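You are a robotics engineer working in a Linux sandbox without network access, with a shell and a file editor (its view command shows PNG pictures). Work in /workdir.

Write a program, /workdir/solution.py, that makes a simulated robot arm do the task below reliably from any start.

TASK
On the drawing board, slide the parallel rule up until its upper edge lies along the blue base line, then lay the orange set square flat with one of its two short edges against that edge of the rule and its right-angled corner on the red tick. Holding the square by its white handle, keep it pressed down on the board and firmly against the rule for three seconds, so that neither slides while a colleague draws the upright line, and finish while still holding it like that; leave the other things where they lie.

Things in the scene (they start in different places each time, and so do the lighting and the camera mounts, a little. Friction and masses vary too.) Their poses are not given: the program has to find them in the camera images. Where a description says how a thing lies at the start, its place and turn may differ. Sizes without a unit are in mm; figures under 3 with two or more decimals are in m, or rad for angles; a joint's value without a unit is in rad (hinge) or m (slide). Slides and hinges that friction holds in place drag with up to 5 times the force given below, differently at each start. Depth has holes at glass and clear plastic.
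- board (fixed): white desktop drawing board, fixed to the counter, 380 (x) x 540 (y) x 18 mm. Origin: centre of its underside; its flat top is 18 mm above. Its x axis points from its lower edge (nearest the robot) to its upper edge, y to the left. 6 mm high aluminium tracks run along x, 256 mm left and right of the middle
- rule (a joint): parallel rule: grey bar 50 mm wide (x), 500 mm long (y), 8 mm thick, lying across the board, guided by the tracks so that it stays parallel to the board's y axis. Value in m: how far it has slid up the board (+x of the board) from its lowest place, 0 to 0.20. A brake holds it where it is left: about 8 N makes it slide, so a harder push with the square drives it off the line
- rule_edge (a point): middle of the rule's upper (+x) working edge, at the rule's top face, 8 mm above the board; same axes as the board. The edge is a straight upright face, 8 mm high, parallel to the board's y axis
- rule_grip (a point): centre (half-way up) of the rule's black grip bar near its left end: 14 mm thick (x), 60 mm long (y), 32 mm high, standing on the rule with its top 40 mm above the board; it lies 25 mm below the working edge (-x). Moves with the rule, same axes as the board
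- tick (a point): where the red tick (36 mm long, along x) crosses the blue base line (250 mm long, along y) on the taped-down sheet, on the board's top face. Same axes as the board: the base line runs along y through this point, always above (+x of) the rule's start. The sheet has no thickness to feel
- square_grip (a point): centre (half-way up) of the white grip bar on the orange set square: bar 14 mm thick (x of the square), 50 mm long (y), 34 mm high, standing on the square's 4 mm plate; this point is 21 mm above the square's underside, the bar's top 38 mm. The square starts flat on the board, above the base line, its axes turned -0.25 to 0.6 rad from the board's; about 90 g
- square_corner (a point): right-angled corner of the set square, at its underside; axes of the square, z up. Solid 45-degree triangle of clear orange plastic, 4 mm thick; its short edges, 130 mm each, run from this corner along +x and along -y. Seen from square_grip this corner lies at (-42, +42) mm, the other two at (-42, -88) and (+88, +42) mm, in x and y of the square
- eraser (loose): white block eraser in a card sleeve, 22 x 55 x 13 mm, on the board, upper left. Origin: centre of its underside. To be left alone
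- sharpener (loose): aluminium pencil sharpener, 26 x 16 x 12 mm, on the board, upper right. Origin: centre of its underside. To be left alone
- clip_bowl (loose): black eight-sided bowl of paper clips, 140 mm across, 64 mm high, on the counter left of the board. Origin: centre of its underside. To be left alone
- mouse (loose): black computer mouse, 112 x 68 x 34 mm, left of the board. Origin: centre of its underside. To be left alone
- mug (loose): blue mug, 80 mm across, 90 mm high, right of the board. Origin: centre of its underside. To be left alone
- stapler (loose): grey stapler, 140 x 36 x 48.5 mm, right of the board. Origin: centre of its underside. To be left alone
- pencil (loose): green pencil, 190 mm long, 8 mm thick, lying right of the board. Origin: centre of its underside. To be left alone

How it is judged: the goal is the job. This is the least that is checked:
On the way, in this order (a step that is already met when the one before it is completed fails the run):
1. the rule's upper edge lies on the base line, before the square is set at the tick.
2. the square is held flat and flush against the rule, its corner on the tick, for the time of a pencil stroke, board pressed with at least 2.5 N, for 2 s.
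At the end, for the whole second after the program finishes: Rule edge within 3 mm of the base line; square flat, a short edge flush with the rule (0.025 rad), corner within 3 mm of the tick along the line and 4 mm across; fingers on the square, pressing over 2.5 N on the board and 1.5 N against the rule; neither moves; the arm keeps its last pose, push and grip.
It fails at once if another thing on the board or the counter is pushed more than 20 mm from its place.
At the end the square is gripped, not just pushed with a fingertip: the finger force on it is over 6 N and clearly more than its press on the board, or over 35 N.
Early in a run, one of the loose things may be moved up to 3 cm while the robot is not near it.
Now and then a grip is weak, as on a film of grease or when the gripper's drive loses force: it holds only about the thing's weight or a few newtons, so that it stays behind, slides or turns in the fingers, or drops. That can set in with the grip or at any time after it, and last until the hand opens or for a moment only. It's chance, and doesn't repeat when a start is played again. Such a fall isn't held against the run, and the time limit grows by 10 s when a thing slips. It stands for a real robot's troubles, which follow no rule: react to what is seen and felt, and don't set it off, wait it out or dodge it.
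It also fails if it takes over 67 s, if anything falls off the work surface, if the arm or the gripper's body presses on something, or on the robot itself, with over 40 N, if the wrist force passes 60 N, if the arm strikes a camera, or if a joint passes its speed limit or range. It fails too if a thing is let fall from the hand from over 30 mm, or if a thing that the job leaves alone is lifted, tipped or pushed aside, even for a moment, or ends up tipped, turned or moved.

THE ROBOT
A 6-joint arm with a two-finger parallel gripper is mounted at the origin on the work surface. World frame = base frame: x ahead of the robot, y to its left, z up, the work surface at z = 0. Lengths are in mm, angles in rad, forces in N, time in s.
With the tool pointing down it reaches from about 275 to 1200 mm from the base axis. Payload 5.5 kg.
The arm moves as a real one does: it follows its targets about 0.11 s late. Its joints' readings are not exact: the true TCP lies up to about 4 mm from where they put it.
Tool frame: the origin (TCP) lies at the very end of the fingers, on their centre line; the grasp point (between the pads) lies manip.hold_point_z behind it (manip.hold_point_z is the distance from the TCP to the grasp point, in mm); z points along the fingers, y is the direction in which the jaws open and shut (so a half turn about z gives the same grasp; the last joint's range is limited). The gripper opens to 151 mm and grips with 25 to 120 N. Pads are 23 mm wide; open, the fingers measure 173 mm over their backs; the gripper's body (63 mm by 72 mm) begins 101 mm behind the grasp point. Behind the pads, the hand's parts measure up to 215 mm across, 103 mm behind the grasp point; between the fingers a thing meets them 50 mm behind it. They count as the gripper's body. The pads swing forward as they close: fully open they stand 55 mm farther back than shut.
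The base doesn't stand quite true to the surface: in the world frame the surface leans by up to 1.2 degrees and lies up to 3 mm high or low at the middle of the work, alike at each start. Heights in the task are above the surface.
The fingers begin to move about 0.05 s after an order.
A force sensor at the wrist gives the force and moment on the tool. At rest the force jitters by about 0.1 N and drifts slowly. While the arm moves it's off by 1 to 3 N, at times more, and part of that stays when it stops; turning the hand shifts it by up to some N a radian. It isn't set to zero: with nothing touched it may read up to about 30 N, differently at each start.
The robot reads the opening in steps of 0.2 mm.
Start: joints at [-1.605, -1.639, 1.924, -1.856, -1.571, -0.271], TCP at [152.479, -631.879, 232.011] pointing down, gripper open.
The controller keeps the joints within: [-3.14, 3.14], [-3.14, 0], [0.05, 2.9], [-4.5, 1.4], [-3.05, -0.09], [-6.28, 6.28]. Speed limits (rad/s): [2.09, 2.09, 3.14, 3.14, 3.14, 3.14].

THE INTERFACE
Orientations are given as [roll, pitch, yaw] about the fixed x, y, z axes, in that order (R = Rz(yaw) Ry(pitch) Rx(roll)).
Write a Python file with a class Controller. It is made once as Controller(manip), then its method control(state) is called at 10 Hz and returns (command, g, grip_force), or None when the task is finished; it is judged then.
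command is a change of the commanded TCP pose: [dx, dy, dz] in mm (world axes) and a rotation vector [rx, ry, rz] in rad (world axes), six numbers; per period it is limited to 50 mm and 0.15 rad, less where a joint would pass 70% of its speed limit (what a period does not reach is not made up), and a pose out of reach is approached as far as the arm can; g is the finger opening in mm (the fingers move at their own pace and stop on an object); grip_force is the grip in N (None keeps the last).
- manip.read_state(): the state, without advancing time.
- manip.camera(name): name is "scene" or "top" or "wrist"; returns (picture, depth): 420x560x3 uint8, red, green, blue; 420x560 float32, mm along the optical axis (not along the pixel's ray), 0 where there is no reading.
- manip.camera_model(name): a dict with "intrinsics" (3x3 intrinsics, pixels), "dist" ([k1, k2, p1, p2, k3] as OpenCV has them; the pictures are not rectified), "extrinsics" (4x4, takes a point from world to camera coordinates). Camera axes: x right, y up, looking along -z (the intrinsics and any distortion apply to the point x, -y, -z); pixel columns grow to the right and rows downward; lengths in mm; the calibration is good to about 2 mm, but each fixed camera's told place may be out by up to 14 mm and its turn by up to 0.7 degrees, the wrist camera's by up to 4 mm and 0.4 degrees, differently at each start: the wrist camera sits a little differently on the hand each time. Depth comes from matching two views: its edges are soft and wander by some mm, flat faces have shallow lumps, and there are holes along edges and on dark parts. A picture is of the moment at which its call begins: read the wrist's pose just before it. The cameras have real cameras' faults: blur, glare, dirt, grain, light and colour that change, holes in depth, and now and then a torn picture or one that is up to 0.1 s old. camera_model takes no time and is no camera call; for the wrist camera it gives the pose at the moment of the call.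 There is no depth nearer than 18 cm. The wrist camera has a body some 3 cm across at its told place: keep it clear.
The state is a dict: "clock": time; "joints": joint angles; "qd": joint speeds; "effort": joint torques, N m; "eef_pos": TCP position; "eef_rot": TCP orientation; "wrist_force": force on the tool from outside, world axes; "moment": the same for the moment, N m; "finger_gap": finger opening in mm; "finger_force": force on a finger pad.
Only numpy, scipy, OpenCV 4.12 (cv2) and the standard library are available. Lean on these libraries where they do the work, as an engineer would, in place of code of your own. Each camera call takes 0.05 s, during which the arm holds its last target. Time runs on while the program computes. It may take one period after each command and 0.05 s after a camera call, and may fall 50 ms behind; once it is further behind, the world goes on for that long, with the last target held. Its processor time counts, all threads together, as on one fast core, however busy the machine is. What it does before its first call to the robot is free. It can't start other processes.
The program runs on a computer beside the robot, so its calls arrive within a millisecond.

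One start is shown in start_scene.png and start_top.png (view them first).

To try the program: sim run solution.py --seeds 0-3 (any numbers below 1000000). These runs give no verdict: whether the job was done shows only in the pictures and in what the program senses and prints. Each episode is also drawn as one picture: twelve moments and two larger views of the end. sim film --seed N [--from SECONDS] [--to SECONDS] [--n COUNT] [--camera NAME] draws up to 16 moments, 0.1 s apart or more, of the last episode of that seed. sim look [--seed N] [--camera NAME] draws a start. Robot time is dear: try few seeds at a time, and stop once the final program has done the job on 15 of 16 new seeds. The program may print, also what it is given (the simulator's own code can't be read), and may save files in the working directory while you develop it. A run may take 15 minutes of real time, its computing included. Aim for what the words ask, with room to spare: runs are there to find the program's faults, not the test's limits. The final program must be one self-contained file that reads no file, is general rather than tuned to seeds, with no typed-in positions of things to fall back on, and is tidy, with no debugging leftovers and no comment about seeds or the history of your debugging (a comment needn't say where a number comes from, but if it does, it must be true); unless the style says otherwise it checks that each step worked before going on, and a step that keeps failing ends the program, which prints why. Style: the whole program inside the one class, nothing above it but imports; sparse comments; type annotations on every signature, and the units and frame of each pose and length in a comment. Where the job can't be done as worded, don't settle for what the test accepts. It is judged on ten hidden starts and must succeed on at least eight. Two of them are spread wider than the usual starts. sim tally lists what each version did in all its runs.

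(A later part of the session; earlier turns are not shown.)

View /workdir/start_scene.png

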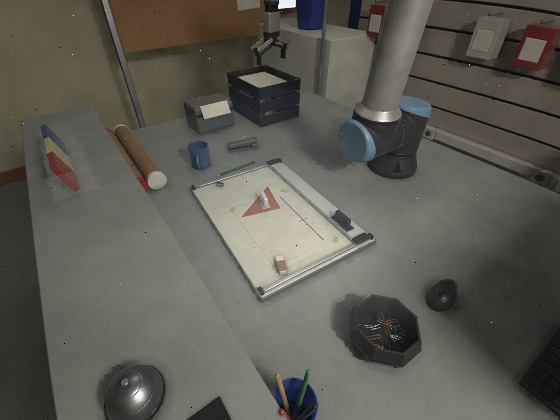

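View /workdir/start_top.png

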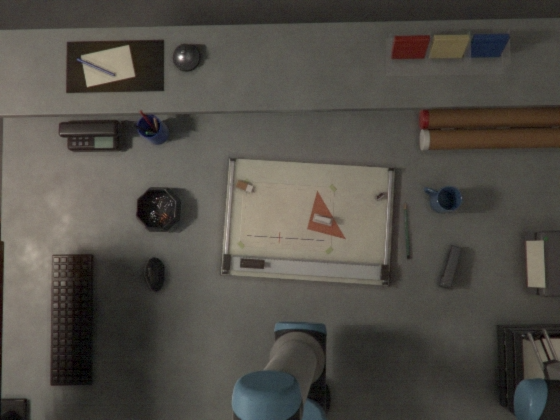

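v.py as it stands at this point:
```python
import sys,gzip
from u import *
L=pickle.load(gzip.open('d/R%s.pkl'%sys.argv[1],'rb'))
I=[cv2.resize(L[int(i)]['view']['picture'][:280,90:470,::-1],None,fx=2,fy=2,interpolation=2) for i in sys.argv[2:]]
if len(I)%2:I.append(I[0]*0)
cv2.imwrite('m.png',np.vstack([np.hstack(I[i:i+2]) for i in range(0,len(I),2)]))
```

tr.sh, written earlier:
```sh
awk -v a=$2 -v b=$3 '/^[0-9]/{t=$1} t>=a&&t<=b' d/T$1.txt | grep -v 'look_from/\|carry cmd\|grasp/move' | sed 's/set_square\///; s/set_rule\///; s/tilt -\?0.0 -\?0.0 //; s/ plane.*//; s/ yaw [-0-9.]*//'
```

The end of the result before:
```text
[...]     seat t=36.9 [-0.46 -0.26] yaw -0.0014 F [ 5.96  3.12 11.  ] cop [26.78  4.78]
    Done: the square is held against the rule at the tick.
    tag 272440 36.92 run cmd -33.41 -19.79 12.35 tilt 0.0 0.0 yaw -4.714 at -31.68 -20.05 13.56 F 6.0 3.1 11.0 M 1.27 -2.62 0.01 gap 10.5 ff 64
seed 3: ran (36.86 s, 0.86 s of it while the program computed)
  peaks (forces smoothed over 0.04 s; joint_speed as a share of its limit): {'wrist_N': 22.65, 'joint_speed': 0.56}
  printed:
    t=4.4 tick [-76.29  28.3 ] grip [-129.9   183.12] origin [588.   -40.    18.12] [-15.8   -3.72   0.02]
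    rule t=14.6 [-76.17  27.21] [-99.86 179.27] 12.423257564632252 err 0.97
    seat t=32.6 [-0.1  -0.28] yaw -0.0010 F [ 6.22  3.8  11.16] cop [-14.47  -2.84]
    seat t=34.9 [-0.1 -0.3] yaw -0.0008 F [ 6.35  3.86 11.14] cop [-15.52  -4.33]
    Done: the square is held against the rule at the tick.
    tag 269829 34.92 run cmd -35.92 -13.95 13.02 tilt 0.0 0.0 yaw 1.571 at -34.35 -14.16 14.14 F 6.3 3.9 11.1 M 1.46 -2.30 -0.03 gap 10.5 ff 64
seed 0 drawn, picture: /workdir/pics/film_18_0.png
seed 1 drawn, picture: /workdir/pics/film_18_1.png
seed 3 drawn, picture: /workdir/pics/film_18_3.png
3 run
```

```bash
cd /workdir; grep '#' d/T0.txt | grep -v FAIL | grep 'line\|grip'; python3 v.py 0 2 6 16 30; bash tr.sh 1 8 14.8 | grep -v release; bash tr.sh 1 25 35
```

View /workdir/m.png

```text
  #2 find_grip [-136.396  161.725] plane [  7.31 -11.2    1.63]
  #2 find_line [-47.724  -0.016] plane [  7.31 -11.2    1.63]
  #2 find_rule_and_line [-136.396  161.725  -47.724   -0.016] plane [  7.31 -11.2    1.63]
  #3 find_grip [-136.496  162.022] plane [  7.26 -11.1    1.62]
  #3 find_line [-47.699  -0.016] plane [  7.26 -11.1    1.62]
  #3 find_rule_and_line [-136.496  162.022  -47.699   -0.016] plane [  7.26 -11.1    1.62]
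  #4 find_grip [-138.779  160.309] plane [-0.21 -0.21  0.01]
  #4 find_line [-48.239   0.001] plane [-0.21 -0.21  0.01]
  #4 find_rule_and_line [-138.779  160.309  -48.239    0.001] plane [-0.21 -0.21  0.01]
  #5 find_grip [-138.788  160.585] plane [ 0.38 -0.52 -0.06]
  #5 find_line [-48.251   0.001] plane [ 0.38 -0.52 -0.06]
  #5 find_rule_and_line [-138.788  160.585  -48.251    0.001] plane [ 0.38 -0.52 -0.06]
  #14 find_grip [-138.564  161.453] plane [ 0.02 -0.27 -0.  ]
  #14 find_line [-48.238   0.002] plane [ 0.02 -0.27 -0.  ]
  #14 find_rule_and_line [-138.564  161.453  -48.238    0.002] plane [ 0.02 -0.27 -0.  ]
  #15 find_grip [-138.764  160.313] plane [ 0.2  -0.23 -0.03]
  #15 find_line [-48.243   0.001] plane [ 0.2  -0.23 -0.03]
  #15 find_rule_and_line [-138.764  160.313  -48.243    0.001] plane [ 0.2  -0.23 -0.03]
8.07 tare/tare cmd -130.61 134.66 20.00 at -130.65 134.65 20.02 F 0.7 0.9 0.1 M 0.06 -0.00 0.02 gap 27.0 ff 0
8.17 grasp cmd -130.61 134.66 20.00 at -130.65 134.68 19.98 F -0.1 0.0 0.1 M 0.00 0.00 0.00 gap 27.0 ff 0
8.27 grasp cmd -130.61 134.65 20.00 at -130.61 134.65 20.01 F -0.1 -0.1 -0.1 M -0.01 0.00 0.00 gap 23.2 ff 0
8.37 grasp cmd -130.55 134.66 19.95 at -130.29 134.67 20.18 F 4.9 0.3 -3.8 M 0.15 -2.01 -0.04 gap 20.3 ff 3
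8.47 grasp cmd -130.41 134.67 19.84 at -129.66 134.66 20.47 F 11.9 0.7 -9.5 M 0.27 -4.55 -0.03 gap 17.2 ff 6
8.57 grasp cmd -130.27 134.68 19.77 at -129.38 134.65 20.51 F 11.6 1.4 -5.9 M 0.51 -4.60 -0.04 gap 14.3 ff 6
8.67 grasp cmd -130.23 134.71 19.86 at -129.13 134.67 20.67 F 3.7 2.5 7.3 M 0.87 -1.58 -0.05 gap 12.4 ff 25
8.77 grasp cmd -130.20 134.74 19.96 at -129.15 134.70 20.61 F 2.5 2.0 8.5 M 0.82 -0.98 -0.07 gap 12.4 ff 25
8.87 grasp cmd -130.24 134.77 20.21 at -128.79 134.66 21.12 F -3.6 2.9 21.0 M 1.10 1.32 -0.06 gap 9.1 ff 71
8.97 grasp cmd -130.26 134.80 20.41 at -128.84 134.65 21.17 F -1.4 2.3 16.9 M 0.88 0.51 -0.06 gap 9.1 ff 71
  #10 find_held_edge -101.259
9.07 slide_rule/look cmd -130.26 134.80 20.41 at -128.88 134.71 21.25 F 2.4 1.8 9.6 M 0.60 -1.04 -0.06 gap 9.1 ff 71
  #11 find_held_edge -101.331
  #12 find_line [-70.113  -0.   ]
9.22 slide_rule/look cmd -130.26 134.80 20.41 at -128.96 134.70 21.29 F 5.5 1.1 4.9 M 0.43 -2.18 -0.06 gap 8.8 ff 72
  #13 find_line [-70.117  -0.   ]
9.42 take_up_drag/nudge_rule cmd -129.81 134.81 20.74 at -128.93 134.72 21.31 F 5.5 1.2 4.9 M 0.43 -2.21 -0.06 gap 8.8 ff 72
9.57 take_up_drag/nudge_rule cmd -129.36 134.82 21.05 at -128.91 134.73 21.31 F 5.2 0.7 3.9 M 0.33 -2.05 -0.06 gap 8.8 ff 72
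9.67 take_up_drag/nudge_rule cmd -128.92 134.83 21.33 at -128.85 134.71 21.36 F 4.1 0.3 1.5 M 0.08 -1.66 -0.07 gap 8.8 ff 72
9.77 take_up_drag/nudge_rule cmd -128.47 134.82 21.59 at -128.79 134.71 21.42 F 2.8 -0.4 0.0 M -0.17 -1.12 -0.07 gap 8.8 ff 72
9.87 take_up_drag/nudge_rule cmd -128.02 134.81 21.84 at -128.69 134.73 21.48 F 0.9 -1.1 -1.2 M -0.38 -0.45 -0.07 gap 8.8 ff 72
9.97 take_up_drag/nudge_rule cmd -127.57 134.79 22.09 at -128.61 134.71 21.50 F -1.4 -1.4 -1.8 M -0.55 0.37 -0.07 gap 8.8 ff 72
10.07 take_up_drag/nudge_rule cmd -127.13 134.77 22.32 at -128.51 134.75 21.56 F -3.5 -1.6 -2.1 M -0.69 1.25 -0.07 gap 8.8 ff 72
10.17 take_up_drag/nudge_rule cmd -126.68 134.75 22.57 at -128.44 134.73 21.56 F -5.9 -2.0 -1.5 M -0.81 2.19 -0.07 gap 8.8 ff 72
10.27 take_up_drag/nudge_rule cmd -126.23 134.72 22.81 at -128.34 134.73 21.61 F -8.1 -2.4 -1.9 M -0.92 3.11 -0.06 gap 8.8 ff 72
10.37 take_up_drag/nudge_rule cmd -125.79 134.69 23.06 at -128.28 134.71 21.62 F -10.7 -2.6 -1.8 M -1.01 4.03 -0.06 gap 8.8 ff 72
10.47 take_up_drag/nudge_rule cmd -125.79 134.66 23.03 at -128.20 134.77 21.63 F -12.3 -2.8 -2.4 M -1.08 4.69 -0.06 gap 8.8 ff 72
10.57 take_up_drag/nudge_rule cmd -125.79 134.62 22.98 at -128.04 134.74 21.68 F -12.2 -2.7 -4.1 M -1.08 4.69 -0.06 gap 8.8 ff 72
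10.67 slide_rule/nudge_rule cmd -125.20 134.59 22.94 at -128.00 134.74 21.65 F -12.3 -2.3 -3.4 M -0.99 4.68 -0.06 gap 8.8 ff 72
10.77 slide_rule/nudge_rule cmd -123.07 134.57 22.90 at -127.84 134.73 21.67 F -12.4 -2.4 -2.9 M -0.91 4.75 -0.06 gap 8.8 ff 72
10.87 slide_rule/nudge_rule cmd -119.40 134.55 22.88 at -127.07 134.73 21.67 F -13.0 -1.7 -2.0 M -0.74 4.86 -0.08 gap 8.8 ff 72
10.97 slide_rule/nudge_rule cmd -115.15 134.53 22.87 at -125.02 134.71 21.64 F -13.0 -1.4 -0.8 M -0.65 4.96 -0.07 gap 8.8 ff 72
11.07 slide_rule/nudge_rule cmd -110.89 134.51 22.85 at -121.66 134.70 21.61 F -13.4 -1.3 -1.2 M -0.61 4.99 -0.05 gap 8.8 ff 72
11.17 slide_rule/nudge_rule cmd -107.22 134.49 22.84 at -117.56 134.68 21.63 F -12.9 -1.7 -1.1 M -0.56 4.99 -0.06 gap 8.8 ff 72
11.27 slide_rule/nudge_rule cmd -105.10 134.48 22.83 at -113.38 134.64 21.65 F -12.7 -1.3 -1.0 M -0.52 4.95 -0.07 gap 8.8 ff 73
11.37 slide_rule/nudge_rule cmd -104.51 134.47 22.83 at -109.81 134.63 21.68 F -12.1 -0.9 -0.4 M -0.45 4.87 -0.06 gap 8.8 ff 73
11.47 slide_rule/nudge_rule cmd -104.51 134.45 22.82 at -107.49 134.63 21.73 F -11.8 -1.0 -0.1 M -0.37 4.77 -0.06 gap 8.8 ff 73
11.57 slide_rule/nudge_rule cmd -104.51 134.44 22.82 at -106.58 134.64 21.72 F -12.2 -0.9 -0.2 M -0.35 4.73 -0.07 gap 8.8 ff 73
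  #14 find_held_edge -78.924
11.67 slide_rule/look cmd -104.51 134.44 22.82 at -106.42 134.59 21.70 F -12.3 -1.0 0.0 M -0.33 4.74 -0.06 gap 8.8 ff 73
  #15 find_held_edge -78.848
  #16 find_line [-69.585   0.   ]
11.82 slide_rule/look cmd -104.51 134.44 22.82 at -106.35 134.62 21.76 F -12.2 -0.9 0.1 M -0.32 4.74 -0.07 gap 8.8 ff 73
  #17 find_line [-69.584   0.   ]
12.02 slide_rule/nudge_rule cmd -103.87 134.43 22.82 at -106.38 134.59 21.73 F -12.2 -0.8 0.2 M -0.32 4.73 -0.06 gap 8.8 ff 73
12.17 slide_rule/nudge_rule cmd -101.55 134.42 22.83 at -106.28 134.57 21.72 F -12.5 -0.8 0.2 M -0.32 4.78 -0.06 gap 8.8 ff 73
12.27 slide_rule/nudge_rule cmd -98.20 134.42 22.83 at -105.45 134.59 21.76 F -12.8 -0.6 0.4 M -0.34 4.87 -0.08 gap 8.8 ff 73
12.37 slide_rule/nudge_rule cmd -95.88 134.41 22.84 at -103.40 134.59 21.73 F -13.1 -0.9 0.7 M -0.33 4.91 -0.08 gap 8.8 ff 73
12.47 slide_rule/nudge_rule cmd -95.24 134.40 22.85 at -100.43 134.59 21.79 F -12.7 -0.4 1.2 M -0.28 4.85 -0.07 gap 8.8 ff 73
12.57 slide_rule/nudge_rule cmd -95.24 134.40 22.86 at -98.24 134.58 21.79 F -12.1 -0.4 0.9 M -0.25 4.77 -0.05 gap 8.8 ff 73
12.67 slide_rule/nudge_rule cmd -95.24 134.39 22.87 at -97.31 134.56 21.79 F -12.3 -0.3 0.8 M -0.26 4.74 -0.06 gap 8.8 ff 73
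  #18 find_held_edge -69.614
12.77 slide_rule/look cmd -95.24 134.39 22.87 at -97.11 134.57 21.80 F -12.5 -0.5 0.7 M -0.26 4.74 -0.07 gap 8.8 ff 73
  #19 find_held_edge -69.616
  #20 find_tick [-70.494  24.801 -69.598]
  #21 find_tick [-70.652  24.848 -69.757]
25.07 touch_down cmd -14.65 -33.15 16.96 at -14.74 -33.12 18.57 F -0.2 -0.4 0.1 M 0.01 0.01 -0.01 gap 10.5 ff 62
25.17 touch_down cmd -14.65 -33.15 16.47 at -14.77 -33.10 17.63 F -0.2 -0.2 0.4 M 0.01 -0.01 -0.01 gap 10.5 ff 62
25.27 touch_down cmd -14.65 -33.15 16.10 at -14.77 -33.10 16.95 F -0.1 -0.2 0.4 M 0.01 -0.01 0.00 gap 10.5 ff 62
25.37 touch_down cmd -14.65 -33.15 15.82 at -14.73 -33.11 16.48 F -0.3 -0.1 0.2 M 0.00 -0.01 0.00 gap 10.5 ff 62
25.47 touch_down cmd -14.65 -33.15 15.62 at -14.73 -33.11 16.10 F -0.5 -0.1 0.2 M 0.01 -0.01 0.00 gap 10.5 ff 62
25.57 touch_down cmd -14.65 -33.15 15.42 at -14.72 -33.15 15.81 F -0.3 -0.1 0.2 M 0.00 -0.01 0.00 gap 10.5 ff 62
25.67 touch_down cmd -14.65 -33.15 15.22 at -14.73 -33.12 15.59 F -0.1 -0.1 0.2 M 0.01 -0.00 -0.01 gap 10.5 ff 62
25.77 touch_down cmd -14.65 -33.15 15.02 at -14.74 -33.10 15.39 F -0.1 0.1 0.2 M 0.01 -0.01 -0.00 gap 10.5 ff 62
25.87 touch_down cmd -14.65 -33.15 14.82 at -14.73 -33.14 15.17 F -0.3 0.2 0.0 M 0.01 -0.00 -0.00 gap 10.5 ff 62
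25.97 touch_down cmd -14.65 -33.15 14.62 at -14.78 -33.12 14.95 F -0.1 0.1 0.2 M 0.00 -0.00 -0.01 gap 10.5 ff 62
26.07 touch_down cmd -14.65 -33.15 14.42 at -14.73 -33.10 14.78 F -0.1 -0.2 0.2 M 0.00 0.00 0.01 gap 10.5 ff 62
26.17 touch_down cmd -14.65 -33.15 14.22 at -14.72 -33.12 14.60 F -0.3 -0.1 0.1 M 0.00 -0.00 0.00 gap 10.5 ff 62
26.27 touch_down cmd -14.65 -33.15 14.02 at -14.72 -33.12 14.39 F -0.1 -0.2 0.1 M 0.01 -0.01 0.00 gap 10.5 ff 62
26.37 touch_down cmd -14.65 -33.15 13.82 at -14.68 -33.12 14.21 F -0.3 -0.1 0.8 M 0.01 0.01 0.00 gap 10.5 ff 62
26.47 touch_down cmd -14.65 -33.15 13.62 at -14.64 -33.17 14.04 F -0.5 -0.1 1.0 M 0.03 0.02 -0.00 gap 10.5 ff 62
26.57 touch_down cmd -14.65 -33.15 13.42 at -14.61 -33.17 13.89 F -0.8 0.2 3.1 M 0.14 0.12 0.01 gap 10.5 ff 63
26.67 line_up/wait cmd -14.65 -33.15 15.05 at -14.45 -33.22 13.85 F -1.7 0.3 6.7 M 0.26 0.44 -0.00 gap 10.5 ff 63
26.77 line_up/wait cmd -14.65 -33.15 15.05 at -14.48 -33.21 13.94 F -0.2 -0.4 1.0 M 0.03 -0.14 -0.01 gap 10.5 ff 62
  #30 find_held_square [-17.515 -32.873   0.002]
  #30 find_tick [-75.932  22.415 -75.766]
26.87 line_up/look cmd -14.65 -33.15 15.05 at -14.72 -33.11 14.65 F -0.3 -0.4 0.4 M 0.01 -0.00 -0.00 gap 10.5 ff 62
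  #31 find_held_square [-17.583 -32.96    0.002]
  #31 find_tick [-75.875  22.4   -75.381]
27.02 line_up/move cmd -14.95 -32.87 15.05 at -14.72 -33.09 14.99 F -0.3 -0.1 0.0 M 0.00 0.00 -0.00 gap 10.5 ff 62
27.17 line_up/move cmd -16.14 -31.76 15.05 at -14.76 -33.02 14.99 F -0.2 -0.3 0.1 M -0.00 -0.02 0.01 gap 10.5 ff 62
27.27 line_up/move cmd -18.52 -29.53 15.05 at -15.18 -32.70 15.00 F -0.2 -0.3 -0.1 M -0.03 -0.03 0.00 gap 10.5 ff 62
27.37 line_up/move cmd -21.80 -26.47 15.05 at -16.34 -31.61 14.99 F -0.2 -0.4 0.1 M -0.04 -0.04 -0.00 gap 10.5 ff 62
27.47 line_up/move cmd -25.08 -23.41 15.05 at -18.59 -29.51 14.99 F -0.3 -0.5 -0.4 M -0.02 -0.04 -0.00 gap 10.5 ff 62
27.57 line_up/move cmd -27.46 -21.18 15.05 at -21.67 -26.63 14.99 F -0.4 -0.2 0.0 M 0.00 -0.00 0.00 gap 10.5 ff 62
27.67 line_up/move cmd -28.65 -20.07 15.05 at -24.76 -23.73 14.98 F -0.2 -0.4 0.4 M 0.03 0.03 -0.00 gap 10.5 ff 62
27.77 line_up/move cmd -28.95 -19.79 15.05 at -27.17 -21.49 14.96 F -0.7 0.1 0.0 M 0.03 0.04 -0.01 gap 10.5 ff 62
27.87 line_up/wait cmd -28.95 -19.79 15.05 at -28.46 -20.23 14.97 F -0.6 0.1 -0.2 M 0.04 0.03 -0.01 gap 10.5 ff 62
27.97 line_up/wait cmd -28.95 -19.79 15.05 at -28.95 -19.82 14.97 F -0.2 0.0 -0.2 M 0.02 0.01 -0.00 gap 10.5 ff 62
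28.07 line_up/wait cmd -28.95 -19.79 15.05 at -29.02 -19.80 15.01 F -0.2 -0.1 0.1 M 0.02 0.00 0.00 gap 10.5 ff 62
28.17 tare/tare cmd -28.95 -19.79 15.05 at -29.06 -19.76 14.97 F -0.1 -0.1 -0.0 M 0.01 -0.01 -0.00 gap 10.5 ff 62
28.27 tare/tare cmd -28.95 -19.79 15.05 at -29.07 -19.75 14.96 F -0.1 -0.1 0.1 M 0.01 -0.01 -0.00 gap 10.5 ff 62
28.37 tare/tare cmd -28.95 -19.79 15.05 at -29.02 -19.76 15.00 F -0.1 -0.2 -0.1 M -0.00 0.00 0.00 gap 10.5 ff 62
28.47 meet_rule cmd -29.10 -19.79 14.15 at -29.06 -19.73 14.96 F 0.0 0.1 -0.0 M 0.00 0.00 0.00 gap 10.5 ff 62
28.57 meet_rule cmd -29.25 -19.79 14.15 at -29.04 -19.75 14.85 F -0.0 -0.3 -0.0 M 0.00 -0.01 0.00 gap 10.5 ff 62
28.67 meet_rule cmd -29.40 -19.79 14.15 at -29.18 -19.80 14.29 F -0.2 -0.1 -0.3 M -0.00 -0.00 0.00 gap 10.5 ff 62
28.77 meet_rule cmd -29.55 -19.79 14.15 at -29.30 -19.78 14.13 F 0.3 -0.1 0.5 M 0.02 -0.10 -0.00 gap 10.5 ff 62
28.87 meet_rule cmd -29.70 -19.79 14.15 at -29.42 -19.77 14.12 F 0.2 -0.1 0.4 M 0.02 -0.09 -0.00 gap 10.5 ff 62
28.97 meet_rule cmd -29.85 -19.79 14.15 at -29.55 -19.77 14.16 F 0.1 -0.1 0.3 M 0.02 -0.09 0.01 gap 10.5 ff 62
29.07 meet_rule cmd -30.00 -19.79 14.15 at -29.71 -19.77 14.14 F 0.3 0.2 0.3 M 0.03 -0.08 -0.01 gap 10.5 ff 62
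29.17 meet_rule cmd -30.15 -19.79 14.15 at -29.85 -19.77 14.12 F 0.2 0.2 0.4 M 0.02 -0.09 -0.00 gap 10.5 ff 62
29.27 meet_rule cmd -30.30 -19.79 14.15 at -30.00 -19.73 14.14 F 0.0 -0.1 0.4 M 0.03 -0.08 0.00 gap 10.5 ff 62
29.37 meet_rule cmd -30.45 -19.79 14.15 at -30.15 -19.79 14.15 F -0.0 0.4 0.3 M 0.03 -0.07 -0.00 gap 10.5 ff 62
29.47 meet_rule cmd -30.60 -19.79 14.15 at -30.31 -19.78 14.13 F 0.0 0.1 0.3 M 0.02 -0.08 0.01 gap 10.5 ff 62
29.57 meet_rule cmd -30.75 -19.79 14.15 at -30.44 -19.76 14.13 F 0.2 -0.0 0.5 M 0.02 -0.09 0.00 gap 10.5 ff 62
29.67 meet_rule cmd -30.90 -19.79 14.15 at -30.63 -19.78 14.14 F 0.3 0.2 0.4 M 0.02 -0.09 -0.00 gap 10.5 ff 62
29.77 meet_rule cmd -31.05 -19.79 14.15 at -30.77 -19.74 14.15 F -0.0 0.1 0.4 M 0.02 -0.08 0.01 gap 10.5 ff 62
29.87 meet_rule cmd -31.20 -19.79 14.15 at -30.90 -19.74 14.15 F 0.0 0.1 0.6 M 0.02 -0.08 -0.01 gap 10.5 ff 62
29.97 meet_rule cmd -31.35 -19.79 14.15 at -31.03 -19.80 14.15 F 0.1 0.1 0.6 M 0.01 -0.08 0.01 gap 10.5 ff 62
30.07 meet_rule cmd -31.50 -19.79 14.15 at -31.21 -19.77 14.12 F -0.0 -0.1 0.5 M 0.02 -0.09 0.00 gap 10.5 ff 62
30.17 meet_rule cmd -31.65 -19.79 14.15 at -31.28 -19.77 14.18 F 1.3 0.1 -0.4 M 0.06 -0.57 0.02 gap 10.5 ff 62
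30.27 meet_rule cmd -31.80 -19.79 14.15 at -31.37 -19.76 14.20 F 2.0 0.4 -0.4 M 0.14 -0.87 0.01 gap 10.5 ff 62
30.37 meet_rule cmd -31.95 -19.79 14.15 at -31.41 -19.77 14.24 F 2.8 0.5 -0.5 M 0.21 -1.19 0.01 gap 10.5 ff 62
30.47 meet_rule cmd -32.10 -19.79 14.15 at -31.49 -19.76 14.28 F 3.6 0.8 -0.8 M 0.26 -1.49 -0.00 gap 10.5 ff 62
30.57 meet_rule cmd -32.25 -19.79 14.15 at -31.50 -19.77 14.36 F 4.3 0.8 -1.0 M 0.33 -1.81 -0.00 gap 10.5 ff 62
30.67 meet_rule cmd -32.40 -19.79 14.15 at -31.56 -19.78 14.40 F 5.1 1.1 -1.1 M 0.37 -2.12 0.00 gap 10.5 ff 62
30.77 hold cmd -32.46 -19.79 14.07 at -31.59 -19.83 14.50 F 5.6 1.3 -1.5 M 0.44 -2.44 0.00 gap 10.5 ff 62
30.87 hold cmd -32.49 -19.79 14.01 at -31.64 -19.78 14.49 F 6.3 1.2 -1.2 M 0.48 -2.68 0.00 gap 10.5 ff 62
30.97 hold cmd -32.52 -19.79 13.95 at -31.64 -19.85 14.50 F 6.5 1.6 -0.4 M 0.59 -2.67 0.01 gap 10.5 ff 62
31.07 hold cmd -32.55 -19.79 13.89 at -31.63 -19.82 14.50 F 6.5 1.9 0.2 M 0.64 -2.69 0.00 gap 10.5 ff 62
31.17 hold cmd -32.57 -19.79 13.83 at -31.67 -19.82 14.40 F 6.5 2.0 0.5 M 0.71 -2.69 0.01 gap 10.5 ff 62
31.27 hold cmd -32.60 -19.79 13.77 at -31.66 -19.81 14.39 F 6.6 1.8 0.8 M 0.65 -2.70 0.01 gap 10.5 ff 62
31.37 hold cmd -32.62 -19.79 13.71 at -31.66 -19.84 14.35 F 6.7 2.0 1.0 M 0.64 -2.71 0.00 gap 10.5 ff 62
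31.47 hold cmd -32.65 -19.79 13.65 at -31.63 -19.84 14.31 F 6.6 1.6 1.1 M 0.60 -2.73 0.00 gap 10.5 ff 62
31.57 hold cmd -32.67 -19.79 13.59 at -31.62 -19.88 14.30 F 6.7 1.4 1.3 M 0.58 -2.74 0.01 gap 10.5 ff 62
31.67 hold cmd -32.69 -19.79 13.53 at -31.61 -19.93 14.26 F 6.6 1.4 1.4 M 0.54 -2.76 0.01 gap 10.5 ff 62
31.77 hold cmd -32.71 -19.79 13.48 at -31.64 -19.91 14.20 F 6.9 1.2 1.5 M 0.51 -2.79 0.01 gap 10.5 ff 62
31.87 hold cmd -32.73 -19.79 13.42 at -31.61 -19.93 14.18 F 6.8 1.4 1.8 M 0.48 -2.81 0.01 gap 10.5 ff 62
31.97 hold cmd -32.75 -19.79 13.37 at -31.65 -19.94 14.12 F 6.8 1.3 1.8 M 0.45 -2.84 0.01 gap 10.5 ff 62
32.07 hold cmd -32.76 -19.79 13.32 at -31.66 -19.94 14.08 F 7.0 1.2 1.9 M 0.45 -2.87 0.01 gap 10.5 ff 62
32.17 hold cmd -32.77 -19.79 13.26 at -31.66 -19.95 14.03 F 7.0 1.4 2.1 M 0.41 -2.90 0.02 gap 10.5 ff 62
32.27 hold cmd -32.79 -19.79 13.21 at -31.66 -19.95 13.99 F 6.9 1.1 1.9 M 0.39 -2.91 0.01 gap 10.5 ff 62
32.37 hold cmd -32.80 -19.79 13.16 at -31.63 -19.98 13.97 F 7.1 1.0 1.7 M 0.35 -2.93 0.02 gap 10.5 ff 62
32.47 hold cmd -32.81 -19.79 13.11 at -31.65 -20.01 13.91 F 7.0 1.1 2.1 M 0.34 -2.94 0.02 gap 10.5 ff 62
32.57 hold cmd -32.82 -19.79 13.06 at -31.62 -20.01 13.87 F 7.1 0.9 2.0 M 0.30 -2.97 0.02 gap 10.5 ff 62
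32.67 hold cmd -32.83 -19.79 13.01 at -31.65 -20.00 13.83 F 7.1 0.8 2.2 M 0.29 -2.97 0.03 gap 10.5 ff 62
32.77 hold cmd -32.84 -19.79 12.96 at -31.60 -20.04 13.80 F 6.9 1.0 2.3 M 0.29 -2.98 0.02 gap 10.5 ff 62
32.87 hold cmd -32.85 -19.79 12.91 at -31.63 -20.02 13.78 F 7.3 0.8 2.3 M 0.23 -2.96 0.01 gap 10.5 ff 63
32.97 hold cmd -32.86 -19.79 12.86 at -31.63 -20.06 13.71 F 7.0 0.6 3.0 M 0.27 -2.93 0.00 gap 10.5 ff 63
33.07 hold cmd -32.88 -19.79 12.80 at -31.62 -20.03 13.67 F 6.9 1.0 3.3 M 0.31 -2.89 0.02 gap 10.5 ff 63
33.17 hold cmd -32.91 -19.79 12.74 at -31.60 -20.07 13.66 F 6.4 1.0 4.6 M 0.41 -2.70 0.01 gap 10.5 ff 63
33.27 hold cmd -32.96 -19.79 12.67 at -31.61 -20.05 13.65 F 5.8 1.2 5.8 M 0.53 -2.44 0.01 gap 10.5 ff 63
33.37 hold cmd -33.03 -19.79 12.59 at -31.58 -20.06 13.65 F 5.1 1.7 7.6 M 0.66 -2.21 0.01 gap 10.5 ff 63
33.47 hold cmd -33.11 -19.79 12.53 at -31.61 -20.05 13.60 F 4.8 2.1 9.0 M 0.81 -2.06 0.00 gap 10.5 ff 63
33.57 hold cmd -33.18 -19.79 12.48 at -31.59 -20.08 13.64 F 4.5 2.5 10.1 M 0.93 -2.01 0.02 gap 10.5 ff 64
33.67 hold cmd -33.23 -19.79 12.45 at -31.63 -20.07 13.60 F 4.8 2.6 10.2 M 1.02 -2.06 0.01 gap 10.5 ff 64
33.77 hold cmd -33.27 -19.79 12.42 at -31.63 -20.08 13.62 F 5.1 2.9 10.8 M 1.09 -2.15 0.01 gap 10.5 ff 64
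33.87 hold cmd -33.31 -19.79 12.40 at -31.65 -20.04 13.58 F 5.2 2.9 10.7 M 1.14 -2.24 0.01 gap 10.5 ff 64
33.97 hold cmd -33.33 -19.79 12.38 at -31.62 -20.09 13.61 F 5.4 2.8 10.9 M 1.17 -2.31 0.02 gap 10.5 ff 64
34.07 hold cmd -33.35 -19.79 12.37 at -31.66 -20.10 13.60 F 5.6 2.9 11.2 M 1.21 -2.37 0.01 gap 10.5 ff 64
34.17 hold cmd -33.36 -19.79 12.37 at -31.65 -20.08 13.60 F 5.8 3.1 11.1 M 1.24 -2.41 0.02 gap 10.5 ff 64
34.27 hold cmd -33.38 -19.79 12.36 at -31.64 -20.08 13.59 F 5.8 3.2 11.1 M 1.23 -2.45 0.02 gap 10.5 ff 64
34.37 hold cmd -33.39 -19.79 12.35 at -31.62 -20.08 13.60 F 5.8 3.1 11.1 M 1.25 -2.48 0.02 gap 10.5 ff 64
  #32 find_held_square [-34.342 -19.919  -0.002]
34.47 hold/look cmd -33.39 -19.79 12.35 at -31.65 -20.10 13.60 F 5.8 3.0 11.2 M 1.25 -2.51 0.02 gap 10.5 ff 64
  #33 find_held_square [-34.366 -19.92   -0.002]
34.62 hold cmd -33.39 -19.79 12.35 at -31.66 -20.08 13.58 F 5.9 3.5 11.4 M 1.26 -2.52 0.01 gap 10.5 ff 64
34.77 hold cmd -33.39 -19.79 12.35 at -31.67 -20.04 13.58 F 6.2 3.4 11.1 M 1.27 -2.54 0.01 gap 10.5 ff 64
34.87 hold cmd -33.39 -19.79 12.35 at -31.65 -20.07 13.59 F 6.0 3.3 10.9 M 1.26 -2.54 0.02 gap 10.5 ff 64
34.97 hold cmd -33.39 -19.79 12.35 at -31.64 -20.08 13.60 F 6.0 3.1 11.2 M 1.27 -2.54 0.02 gap 10.5 ff 64
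```

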